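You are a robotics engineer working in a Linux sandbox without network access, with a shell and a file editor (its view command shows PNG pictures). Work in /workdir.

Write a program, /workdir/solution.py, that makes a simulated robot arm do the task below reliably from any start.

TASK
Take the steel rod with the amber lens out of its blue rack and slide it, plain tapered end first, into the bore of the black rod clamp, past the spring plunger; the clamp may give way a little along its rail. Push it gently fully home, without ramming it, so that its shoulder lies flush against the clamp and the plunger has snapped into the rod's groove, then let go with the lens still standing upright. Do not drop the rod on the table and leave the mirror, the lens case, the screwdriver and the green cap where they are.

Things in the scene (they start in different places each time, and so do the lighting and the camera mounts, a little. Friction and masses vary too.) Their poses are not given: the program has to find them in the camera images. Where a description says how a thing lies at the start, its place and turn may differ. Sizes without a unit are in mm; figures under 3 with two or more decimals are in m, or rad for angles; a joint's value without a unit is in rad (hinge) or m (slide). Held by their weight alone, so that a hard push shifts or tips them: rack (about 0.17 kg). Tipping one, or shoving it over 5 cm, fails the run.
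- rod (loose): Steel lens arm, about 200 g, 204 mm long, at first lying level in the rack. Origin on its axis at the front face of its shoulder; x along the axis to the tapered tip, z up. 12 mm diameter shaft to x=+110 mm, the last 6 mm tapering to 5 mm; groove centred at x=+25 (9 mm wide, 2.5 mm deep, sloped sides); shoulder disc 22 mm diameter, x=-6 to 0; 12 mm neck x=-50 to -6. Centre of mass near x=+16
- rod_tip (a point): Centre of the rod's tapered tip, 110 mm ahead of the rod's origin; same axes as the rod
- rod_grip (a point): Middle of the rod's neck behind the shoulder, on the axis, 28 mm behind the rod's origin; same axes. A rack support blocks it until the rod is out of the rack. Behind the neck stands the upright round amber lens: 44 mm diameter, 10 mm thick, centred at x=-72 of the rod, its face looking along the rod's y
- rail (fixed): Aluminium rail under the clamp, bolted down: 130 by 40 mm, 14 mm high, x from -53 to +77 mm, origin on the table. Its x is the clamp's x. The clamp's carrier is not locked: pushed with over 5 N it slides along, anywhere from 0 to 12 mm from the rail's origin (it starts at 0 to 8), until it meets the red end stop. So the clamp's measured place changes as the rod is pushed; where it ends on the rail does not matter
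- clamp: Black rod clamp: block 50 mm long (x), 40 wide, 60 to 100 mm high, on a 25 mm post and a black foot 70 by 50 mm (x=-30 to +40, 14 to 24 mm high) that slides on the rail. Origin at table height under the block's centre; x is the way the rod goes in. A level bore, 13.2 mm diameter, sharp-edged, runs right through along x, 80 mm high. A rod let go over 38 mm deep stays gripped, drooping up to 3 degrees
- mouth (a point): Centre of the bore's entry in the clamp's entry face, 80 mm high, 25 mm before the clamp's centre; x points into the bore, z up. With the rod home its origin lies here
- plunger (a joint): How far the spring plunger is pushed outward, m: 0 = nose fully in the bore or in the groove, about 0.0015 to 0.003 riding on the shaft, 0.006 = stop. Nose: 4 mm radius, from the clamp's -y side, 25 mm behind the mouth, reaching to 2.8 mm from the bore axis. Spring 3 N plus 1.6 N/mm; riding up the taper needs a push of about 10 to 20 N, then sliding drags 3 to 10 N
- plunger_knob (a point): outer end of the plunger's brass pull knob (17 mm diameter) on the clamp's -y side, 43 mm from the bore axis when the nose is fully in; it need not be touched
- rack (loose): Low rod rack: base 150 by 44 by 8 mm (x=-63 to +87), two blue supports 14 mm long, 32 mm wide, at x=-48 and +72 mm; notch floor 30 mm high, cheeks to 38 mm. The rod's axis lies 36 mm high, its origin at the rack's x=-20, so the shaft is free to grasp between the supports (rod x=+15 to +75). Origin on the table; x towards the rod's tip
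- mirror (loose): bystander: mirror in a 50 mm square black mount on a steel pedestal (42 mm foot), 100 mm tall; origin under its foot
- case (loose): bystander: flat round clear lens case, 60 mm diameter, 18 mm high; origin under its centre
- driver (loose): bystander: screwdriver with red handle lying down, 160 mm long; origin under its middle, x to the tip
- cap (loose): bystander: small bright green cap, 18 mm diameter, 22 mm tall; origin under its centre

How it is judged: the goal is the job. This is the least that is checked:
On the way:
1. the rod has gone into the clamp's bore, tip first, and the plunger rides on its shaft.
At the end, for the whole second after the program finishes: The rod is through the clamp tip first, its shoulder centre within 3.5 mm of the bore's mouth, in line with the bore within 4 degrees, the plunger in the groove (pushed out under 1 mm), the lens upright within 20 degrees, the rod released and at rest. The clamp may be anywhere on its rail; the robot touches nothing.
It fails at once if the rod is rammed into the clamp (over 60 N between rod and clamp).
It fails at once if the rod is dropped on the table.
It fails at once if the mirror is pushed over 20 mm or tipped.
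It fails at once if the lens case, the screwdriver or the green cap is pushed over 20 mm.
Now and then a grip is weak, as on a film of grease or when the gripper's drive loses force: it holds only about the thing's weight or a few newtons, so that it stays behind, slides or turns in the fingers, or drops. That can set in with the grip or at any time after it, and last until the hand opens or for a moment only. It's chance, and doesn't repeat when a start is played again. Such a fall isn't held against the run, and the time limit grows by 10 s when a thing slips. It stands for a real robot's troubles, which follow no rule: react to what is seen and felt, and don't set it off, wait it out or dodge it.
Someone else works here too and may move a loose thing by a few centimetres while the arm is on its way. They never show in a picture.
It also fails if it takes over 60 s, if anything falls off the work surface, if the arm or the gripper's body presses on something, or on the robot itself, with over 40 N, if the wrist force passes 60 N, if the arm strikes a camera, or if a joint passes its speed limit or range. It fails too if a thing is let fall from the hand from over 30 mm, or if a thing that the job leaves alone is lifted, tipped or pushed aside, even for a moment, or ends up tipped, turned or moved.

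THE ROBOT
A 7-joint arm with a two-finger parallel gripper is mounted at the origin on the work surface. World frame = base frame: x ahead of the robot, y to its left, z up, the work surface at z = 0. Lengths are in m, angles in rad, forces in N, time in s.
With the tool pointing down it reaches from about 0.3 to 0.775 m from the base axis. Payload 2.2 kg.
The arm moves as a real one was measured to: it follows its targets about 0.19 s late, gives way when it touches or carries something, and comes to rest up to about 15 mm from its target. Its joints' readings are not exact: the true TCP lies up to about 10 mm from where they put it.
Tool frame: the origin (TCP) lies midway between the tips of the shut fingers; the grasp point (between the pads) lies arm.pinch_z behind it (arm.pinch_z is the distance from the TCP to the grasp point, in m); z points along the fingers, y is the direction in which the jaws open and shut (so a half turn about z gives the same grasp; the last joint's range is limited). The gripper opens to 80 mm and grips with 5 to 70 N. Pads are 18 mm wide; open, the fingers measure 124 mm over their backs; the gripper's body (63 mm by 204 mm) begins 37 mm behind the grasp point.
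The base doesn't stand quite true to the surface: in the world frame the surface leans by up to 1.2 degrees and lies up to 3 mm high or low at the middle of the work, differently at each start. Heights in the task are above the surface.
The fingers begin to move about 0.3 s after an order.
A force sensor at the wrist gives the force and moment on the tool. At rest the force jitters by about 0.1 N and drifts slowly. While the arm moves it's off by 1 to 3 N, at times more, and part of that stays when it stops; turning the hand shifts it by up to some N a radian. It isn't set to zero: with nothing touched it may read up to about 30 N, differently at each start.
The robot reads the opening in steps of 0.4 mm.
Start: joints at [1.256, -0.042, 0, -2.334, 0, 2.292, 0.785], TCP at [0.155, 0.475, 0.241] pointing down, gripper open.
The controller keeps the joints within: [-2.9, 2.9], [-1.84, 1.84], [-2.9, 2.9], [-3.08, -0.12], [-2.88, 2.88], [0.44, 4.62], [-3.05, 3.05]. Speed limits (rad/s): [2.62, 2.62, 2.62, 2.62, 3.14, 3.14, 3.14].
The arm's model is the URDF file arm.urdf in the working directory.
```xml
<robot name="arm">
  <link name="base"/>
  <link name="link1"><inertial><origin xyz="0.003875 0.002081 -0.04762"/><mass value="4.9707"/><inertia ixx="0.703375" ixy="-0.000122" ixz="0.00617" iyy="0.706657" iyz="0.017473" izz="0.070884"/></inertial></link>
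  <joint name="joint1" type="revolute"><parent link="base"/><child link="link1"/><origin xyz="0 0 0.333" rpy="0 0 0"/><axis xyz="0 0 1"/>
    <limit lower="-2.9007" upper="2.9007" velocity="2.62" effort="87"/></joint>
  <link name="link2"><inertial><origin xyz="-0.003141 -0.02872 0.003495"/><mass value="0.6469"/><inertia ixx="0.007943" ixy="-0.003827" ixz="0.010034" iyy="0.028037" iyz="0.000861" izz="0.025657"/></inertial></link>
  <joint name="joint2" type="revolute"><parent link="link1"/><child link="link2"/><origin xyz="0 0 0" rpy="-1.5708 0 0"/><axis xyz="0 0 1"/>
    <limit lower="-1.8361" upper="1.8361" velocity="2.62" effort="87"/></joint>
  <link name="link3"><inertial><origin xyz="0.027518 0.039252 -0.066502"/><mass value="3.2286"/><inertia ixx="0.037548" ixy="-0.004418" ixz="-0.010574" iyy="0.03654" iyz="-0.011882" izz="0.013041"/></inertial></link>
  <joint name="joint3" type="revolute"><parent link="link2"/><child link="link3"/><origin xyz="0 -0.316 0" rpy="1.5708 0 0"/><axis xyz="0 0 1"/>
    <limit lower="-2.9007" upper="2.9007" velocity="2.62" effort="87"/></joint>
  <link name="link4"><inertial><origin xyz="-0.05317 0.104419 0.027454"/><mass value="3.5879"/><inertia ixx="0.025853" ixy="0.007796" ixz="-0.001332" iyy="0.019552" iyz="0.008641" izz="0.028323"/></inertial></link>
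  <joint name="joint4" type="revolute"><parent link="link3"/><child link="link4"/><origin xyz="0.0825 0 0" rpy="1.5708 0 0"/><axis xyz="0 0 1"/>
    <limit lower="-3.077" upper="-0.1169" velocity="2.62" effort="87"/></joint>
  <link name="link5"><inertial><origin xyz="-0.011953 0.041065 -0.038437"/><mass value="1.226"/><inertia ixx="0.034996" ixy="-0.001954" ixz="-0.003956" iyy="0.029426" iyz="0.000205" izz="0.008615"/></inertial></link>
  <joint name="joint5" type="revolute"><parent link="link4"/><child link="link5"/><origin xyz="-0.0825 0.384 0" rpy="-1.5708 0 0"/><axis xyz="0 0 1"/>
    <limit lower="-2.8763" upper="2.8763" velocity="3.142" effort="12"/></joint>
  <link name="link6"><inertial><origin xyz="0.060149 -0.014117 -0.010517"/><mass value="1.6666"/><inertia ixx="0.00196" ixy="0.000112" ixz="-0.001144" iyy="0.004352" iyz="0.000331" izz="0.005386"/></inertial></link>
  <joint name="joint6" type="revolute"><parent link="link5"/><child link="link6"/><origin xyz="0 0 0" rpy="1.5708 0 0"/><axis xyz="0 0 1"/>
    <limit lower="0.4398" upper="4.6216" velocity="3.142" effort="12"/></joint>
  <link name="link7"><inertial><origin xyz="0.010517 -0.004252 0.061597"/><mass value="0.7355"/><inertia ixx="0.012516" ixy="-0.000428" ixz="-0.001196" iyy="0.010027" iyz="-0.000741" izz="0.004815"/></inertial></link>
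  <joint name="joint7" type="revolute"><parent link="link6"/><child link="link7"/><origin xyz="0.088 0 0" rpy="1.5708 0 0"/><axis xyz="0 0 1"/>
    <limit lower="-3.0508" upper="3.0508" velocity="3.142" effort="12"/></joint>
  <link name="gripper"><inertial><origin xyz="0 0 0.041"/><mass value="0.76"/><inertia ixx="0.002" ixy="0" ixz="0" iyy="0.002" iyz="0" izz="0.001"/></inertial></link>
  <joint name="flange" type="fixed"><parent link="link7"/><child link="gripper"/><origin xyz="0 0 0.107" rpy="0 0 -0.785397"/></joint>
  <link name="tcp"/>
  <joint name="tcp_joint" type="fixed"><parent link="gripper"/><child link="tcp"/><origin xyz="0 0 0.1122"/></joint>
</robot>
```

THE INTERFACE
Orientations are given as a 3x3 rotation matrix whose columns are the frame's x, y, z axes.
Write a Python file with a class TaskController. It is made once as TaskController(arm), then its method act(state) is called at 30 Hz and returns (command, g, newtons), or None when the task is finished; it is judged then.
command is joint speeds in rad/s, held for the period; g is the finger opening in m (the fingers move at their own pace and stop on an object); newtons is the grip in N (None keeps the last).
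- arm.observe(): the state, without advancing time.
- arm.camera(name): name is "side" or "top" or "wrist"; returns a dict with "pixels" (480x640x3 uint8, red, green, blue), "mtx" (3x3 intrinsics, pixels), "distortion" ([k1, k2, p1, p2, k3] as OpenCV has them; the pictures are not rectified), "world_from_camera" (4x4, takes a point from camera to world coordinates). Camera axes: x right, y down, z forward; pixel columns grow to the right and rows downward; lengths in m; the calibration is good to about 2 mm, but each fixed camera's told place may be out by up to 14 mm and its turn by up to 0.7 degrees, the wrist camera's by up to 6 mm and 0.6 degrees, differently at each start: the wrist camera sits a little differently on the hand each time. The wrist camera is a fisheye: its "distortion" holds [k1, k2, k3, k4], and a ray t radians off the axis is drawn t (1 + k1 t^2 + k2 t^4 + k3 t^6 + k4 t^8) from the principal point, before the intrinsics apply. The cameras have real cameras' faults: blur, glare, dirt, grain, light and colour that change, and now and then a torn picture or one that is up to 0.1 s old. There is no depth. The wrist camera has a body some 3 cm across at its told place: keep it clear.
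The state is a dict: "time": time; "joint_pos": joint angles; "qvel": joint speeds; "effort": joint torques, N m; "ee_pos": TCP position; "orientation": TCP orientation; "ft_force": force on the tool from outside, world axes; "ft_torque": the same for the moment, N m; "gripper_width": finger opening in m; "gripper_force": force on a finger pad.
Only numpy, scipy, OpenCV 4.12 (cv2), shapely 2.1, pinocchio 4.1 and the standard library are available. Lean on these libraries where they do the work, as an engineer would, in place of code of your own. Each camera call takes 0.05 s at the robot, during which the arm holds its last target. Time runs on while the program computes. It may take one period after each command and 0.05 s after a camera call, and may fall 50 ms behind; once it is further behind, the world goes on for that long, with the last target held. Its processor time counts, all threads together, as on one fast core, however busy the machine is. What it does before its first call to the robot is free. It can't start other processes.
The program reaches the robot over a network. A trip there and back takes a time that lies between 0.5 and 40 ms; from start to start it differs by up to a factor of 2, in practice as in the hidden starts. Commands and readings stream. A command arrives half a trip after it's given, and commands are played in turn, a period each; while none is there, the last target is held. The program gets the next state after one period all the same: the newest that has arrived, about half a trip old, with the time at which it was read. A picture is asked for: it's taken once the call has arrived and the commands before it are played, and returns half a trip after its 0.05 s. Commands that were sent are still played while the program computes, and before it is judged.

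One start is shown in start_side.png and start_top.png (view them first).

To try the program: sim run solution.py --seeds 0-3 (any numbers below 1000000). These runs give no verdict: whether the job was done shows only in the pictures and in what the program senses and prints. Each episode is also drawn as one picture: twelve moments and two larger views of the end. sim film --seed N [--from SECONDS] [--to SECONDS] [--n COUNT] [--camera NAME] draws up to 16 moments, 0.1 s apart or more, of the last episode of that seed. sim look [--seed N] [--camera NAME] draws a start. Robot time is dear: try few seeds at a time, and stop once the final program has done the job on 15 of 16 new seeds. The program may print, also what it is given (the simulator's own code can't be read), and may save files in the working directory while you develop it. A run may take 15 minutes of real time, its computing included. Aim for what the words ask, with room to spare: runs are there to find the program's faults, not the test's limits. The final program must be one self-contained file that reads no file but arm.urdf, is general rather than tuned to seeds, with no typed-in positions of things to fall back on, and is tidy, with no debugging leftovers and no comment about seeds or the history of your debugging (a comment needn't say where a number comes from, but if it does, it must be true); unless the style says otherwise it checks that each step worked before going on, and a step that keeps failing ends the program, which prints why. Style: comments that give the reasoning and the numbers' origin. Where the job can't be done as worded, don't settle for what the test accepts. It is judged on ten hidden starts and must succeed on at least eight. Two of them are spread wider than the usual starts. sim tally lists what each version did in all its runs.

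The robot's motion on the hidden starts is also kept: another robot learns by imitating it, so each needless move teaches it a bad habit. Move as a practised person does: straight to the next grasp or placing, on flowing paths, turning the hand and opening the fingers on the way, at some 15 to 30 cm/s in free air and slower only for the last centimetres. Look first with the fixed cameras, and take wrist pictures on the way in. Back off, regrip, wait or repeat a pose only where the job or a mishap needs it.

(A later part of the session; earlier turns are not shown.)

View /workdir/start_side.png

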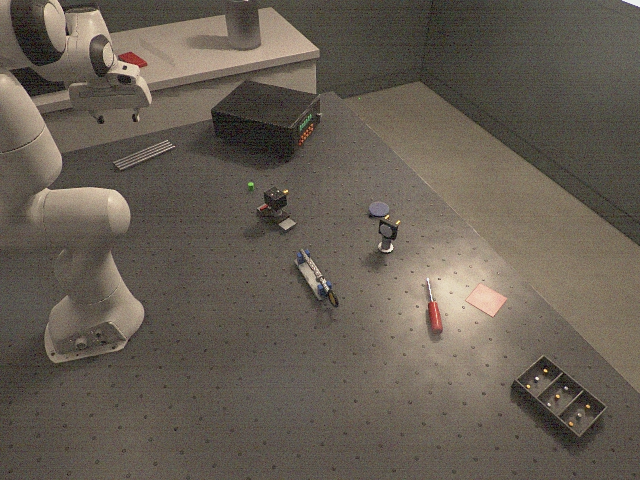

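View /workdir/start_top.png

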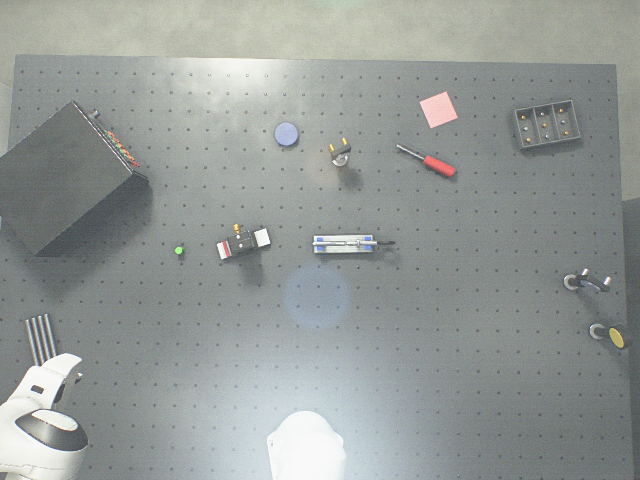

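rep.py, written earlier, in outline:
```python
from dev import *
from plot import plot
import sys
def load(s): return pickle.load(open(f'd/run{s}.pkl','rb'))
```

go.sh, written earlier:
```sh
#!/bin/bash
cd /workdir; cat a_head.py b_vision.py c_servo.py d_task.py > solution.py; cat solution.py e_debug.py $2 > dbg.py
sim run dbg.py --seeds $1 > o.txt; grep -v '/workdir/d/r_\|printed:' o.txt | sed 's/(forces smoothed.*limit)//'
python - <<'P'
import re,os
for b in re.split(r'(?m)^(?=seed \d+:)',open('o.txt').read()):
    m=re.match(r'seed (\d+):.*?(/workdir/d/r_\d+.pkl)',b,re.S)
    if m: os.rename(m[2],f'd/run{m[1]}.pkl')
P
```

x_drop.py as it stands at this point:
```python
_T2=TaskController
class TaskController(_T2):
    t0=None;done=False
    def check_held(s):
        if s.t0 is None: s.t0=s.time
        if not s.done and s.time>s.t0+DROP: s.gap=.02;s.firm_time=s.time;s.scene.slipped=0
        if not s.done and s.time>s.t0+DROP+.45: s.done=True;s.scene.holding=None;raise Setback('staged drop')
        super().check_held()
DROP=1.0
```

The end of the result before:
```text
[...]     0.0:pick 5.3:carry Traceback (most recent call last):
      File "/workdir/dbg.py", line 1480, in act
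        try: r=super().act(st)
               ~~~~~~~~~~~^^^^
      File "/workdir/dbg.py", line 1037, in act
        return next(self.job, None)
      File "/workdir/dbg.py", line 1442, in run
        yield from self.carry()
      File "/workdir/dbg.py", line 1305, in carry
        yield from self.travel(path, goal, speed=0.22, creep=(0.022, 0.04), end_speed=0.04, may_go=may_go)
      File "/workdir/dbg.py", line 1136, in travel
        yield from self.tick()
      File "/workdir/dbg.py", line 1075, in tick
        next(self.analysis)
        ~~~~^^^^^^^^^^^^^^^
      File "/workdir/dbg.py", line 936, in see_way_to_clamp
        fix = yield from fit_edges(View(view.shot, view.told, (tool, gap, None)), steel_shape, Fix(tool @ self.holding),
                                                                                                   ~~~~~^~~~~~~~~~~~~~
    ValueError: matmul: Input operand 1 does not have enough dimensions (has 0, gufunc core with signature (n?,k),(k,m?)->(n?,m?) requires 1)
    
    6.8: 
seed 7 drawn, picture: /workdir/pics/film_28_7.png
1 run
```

```bash
cd /workdir; python rep.py 4 7.4 18 | cut -c1-130; sim film --seed 4 --from 8.5 --to 14 --n 12 --camera wrist; sed -i 's/s.scene.holding=None;raise/raise/' x_drop.py; cat >> x_drop.py <<'E'
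class TaskController(TaskController):
    def put_back(s):
        if s.done==1: s.done=2;raise Setback('gone')
        yield from super().put_back()
E
./go.sh 7 x_drop.py
```

View /workdir/m.png

View /workdir/p.png

```text
#27 t=8.77 v=0.001 z=0.173 table [(array([0.86, 0.02, 0.27]), array([-0.03,  0.43]))]
     clamp p=[551.03 155.88  88.14] yaw=74.0 n=[-0.01  0.43] sl=-4.2 sc=0.54/227 @8.92
     bored p=[540.83 120.49  86.97] yaw=74.3 n=[-0.42 -1.  ] sl=34.0 sc=0.21/47 @8.98
     bored p=[532.48  90.49  85.57] yaw=74.4 n=[-0.58 -1.56] sl=68.0 sc=0.59/14 @9.28
     bored p=[537.87 109.75  86.63] yaw=74.3 n=[-0.42 -1.  ] sl=48.0 sc=0.30/45 @9.35
     bored p=[533.01  92.41  85.75] yaw=74.4 n=[-0.55 -1.46] sl=66.0 sc=0.58/16 @9.38
     bored p=[537.91 110.02  86.77] yaw=74.2 n=[-0.43 -1.01] sl=46.0 sc=0.31/45 @9.45
#28 t=10.32 v=0.001 z=0.174 table [(array([-0.35, -0.22, -0.29]), array([-0.06,  0.44]))]
     clamp p=[550.54 155.24  88.28] yaw=74.0 n=[-0.04  0.42] sl=-3.9 sc=0.55/176 @10.47
     bored p=[531.11  86.15  86.08] yaw=74.0 n=[-0.58 -1.47] sl=66.0 sc=0.31/53 @10.53
     bored p=[535.41 101.68  86.3 ] yaw=74.0 n=[-0.48 -1.12] sl=58.0 sc=0.23/56 @10.83
     bored p=[536.3  104.9   86.41] yaw=74.0 n=[-0.46 -1.05] sl=56.0 sc=0.24/56 @10.90
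     bored p=[530.83  85.51  85.5 ] yaw=73.9 n=[-0.64 -1.67] sl=70.0 sc=0.34/53 @10.93
     bored p=[530.67  85.21  85.2 ] yaw=73.9 n=[-0.68 -1.8 ] sl=72.0 sc=0.33/54 @11.00
#29 t=11.57 v=0.001 z=0.174 table [(array([-0.08, -0.03, -0.01]), array([-0.04,  0.43]))]
     clamp p=[550.5  155.2   88.34] yaw=74.1 n=[-0.04  0.41] sl=-3.9 sc=0.56/173 @11.72
     bored p=[530.84  86.15  86.14] yaw=74.0 n=[-0.58 -1.47] sl=66.0 sc=0.34/53 @11.78
     bored p=[534.78 100.37  86.43] yaw=73.9 n=[-0.48 -1.13] sl=58.0 sc=0.26/56 @12.08
     bored p=[530.33  84.97  84.9 ] yaw=73.8 n=[-0.71 -1.95] sl=74.0 sc=0.39/54 @12.15
     bored p=[530.57  85.51  85.57] yaw=73.9 n=[-0.64 -1.68] sl=70.0 sc=0.37/53 @12.18
     bored p=[530.49  85.26  85.24] yaw=73.9 n=[-0.67 -1.81] sl=72.0 sc=0.36/54 @12.25
#30 t=17.45 v=0.007 z=0.256 table [(array([ 2.08, -0.21,  0.7 ]), array([-0.05,  0.38]))]
     clamp p=[554.39 162.62  88.67] yaw=74.0 n=[-0.04  0.37] sl=-12.1 sc=0.74/187 @17.60
     bored p=[554.39 162.8   88.03] yaw=74.6 n=[-0.04  0.38] sl=0.0 sc=0.52/28 @17.67
     lens p=[554.86 162.56  87.98] yaw=74.1 n=[-2.32  1.02] sl=0.0 sc=0.31/30 @17.70
     lens p=[554.45 162.88  87.89] yaw=74.1 n=[-1.47  0.78] sl=0.0 sc=0.70/32 @17.87
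     lens p=[555.09 162.55  87.88] yaw=74.1 n=[ 3.13 -0.54] sl=0.0 sc=0.69/32 @17.90
picture: /workdir/pics/part_1_4.png
seed 7: ran (11.47 s, 0.31 s of it while the program computed)
  peaks : {'wrist_N': 3.72, 'joint_speed': 0.3}
    0.0:pick 5.4:carry At 7.2 s staged drop.
    At 7.2 s gone.
    7.2:recover/find_rod Giving up: the rod is lost and the wrist camera can't find it.
    10.0: 
seed 7 drawn, picture: /workdir/pics/film_29_7.png
1 run
```

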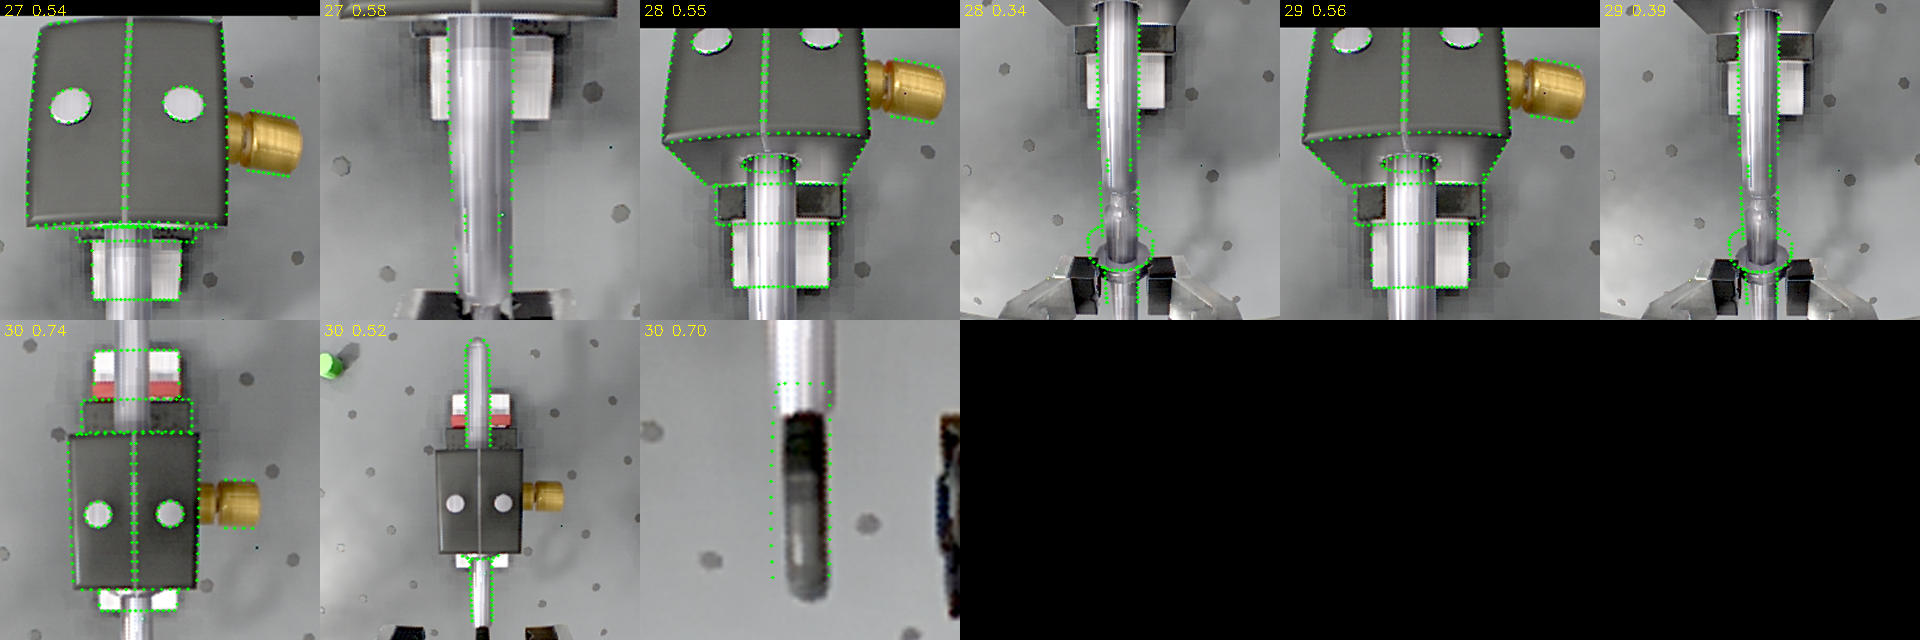

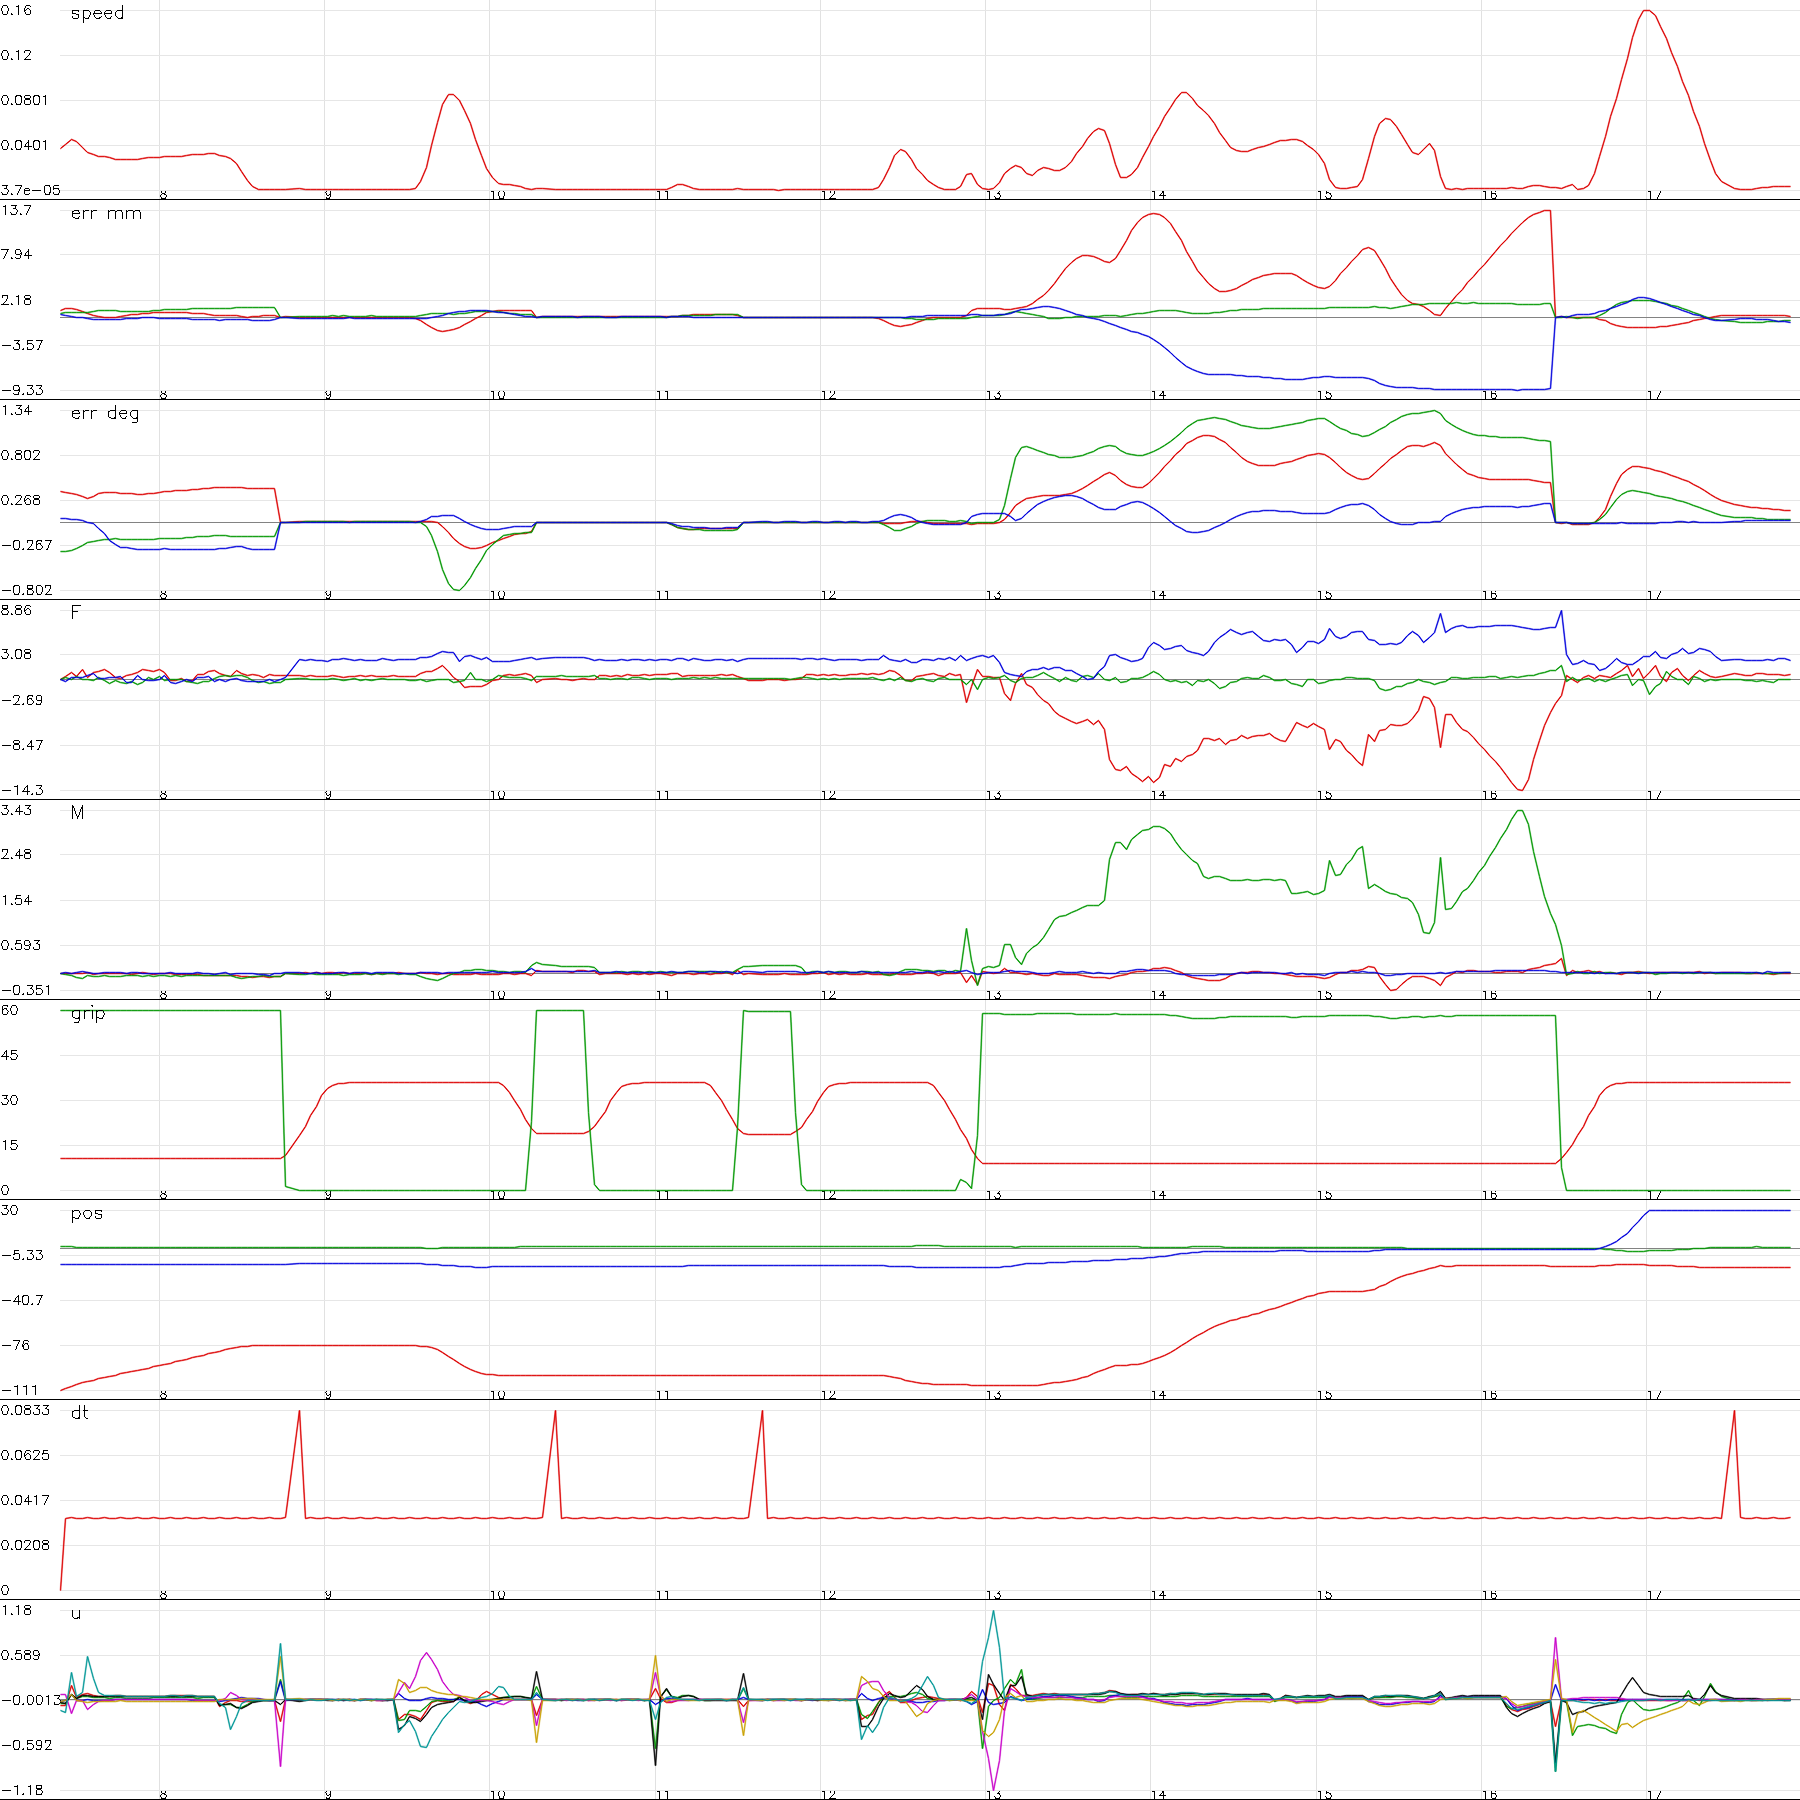

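```bash
cd /workdir; cp d/run4.pkl d/run1004.pkl; cp d/run7.pkl d/run1007.pkl; sed -i 's/^DROP=.*/DROP=0.45/' x_drop.py; ./go.sh 2-3 x_drop.py; cp d/run2.pkl d/run1002.pkl; cp d/run3.pkl d/run1003.pkl; python - <<'E'
from rep import *
sheet([load(s)['shots'][i]['shot']['pixels'][...,::-1] for s in (7,2,3) for i in (-5,-3,-1)],3)
E
```

View /workdir/m.png

```text
seed 2: ran (12.01 s, 0.84 s of it while the program computed)
  peaks : {'wrist_N': 3.41, 'joint_speed': 0.33}
    0.0:pick 5.4:carry At 6.6 s staged drop.
    At 6.6 s gone.
    6.6:recover/find_rod Giving up: the rod is lost and the wrist camera can't find it.
    10.7: 
seed 3: ran (16.09 s, 0.12 s of it while the program computed)
  peaks : {'wrist_N': 18.32, 'joint_speed': 0.35}
    0.0:pick 5.2:carry At 6.4 s staged drop.
    At 6.4 s gone.
    6.4:recover/find_rod 9.4:pick At 11.1 s the hand came down on something.
    11.1:recover/find_rod Giving up: the rod is lost and the wrist camera can't find it.
    14.7: 
seed 2 drawn, picture: /workdir/pics/film_31_2.png
seed 3 drawn, picture: /workdir/pics/film_31_3.png
2 run
```

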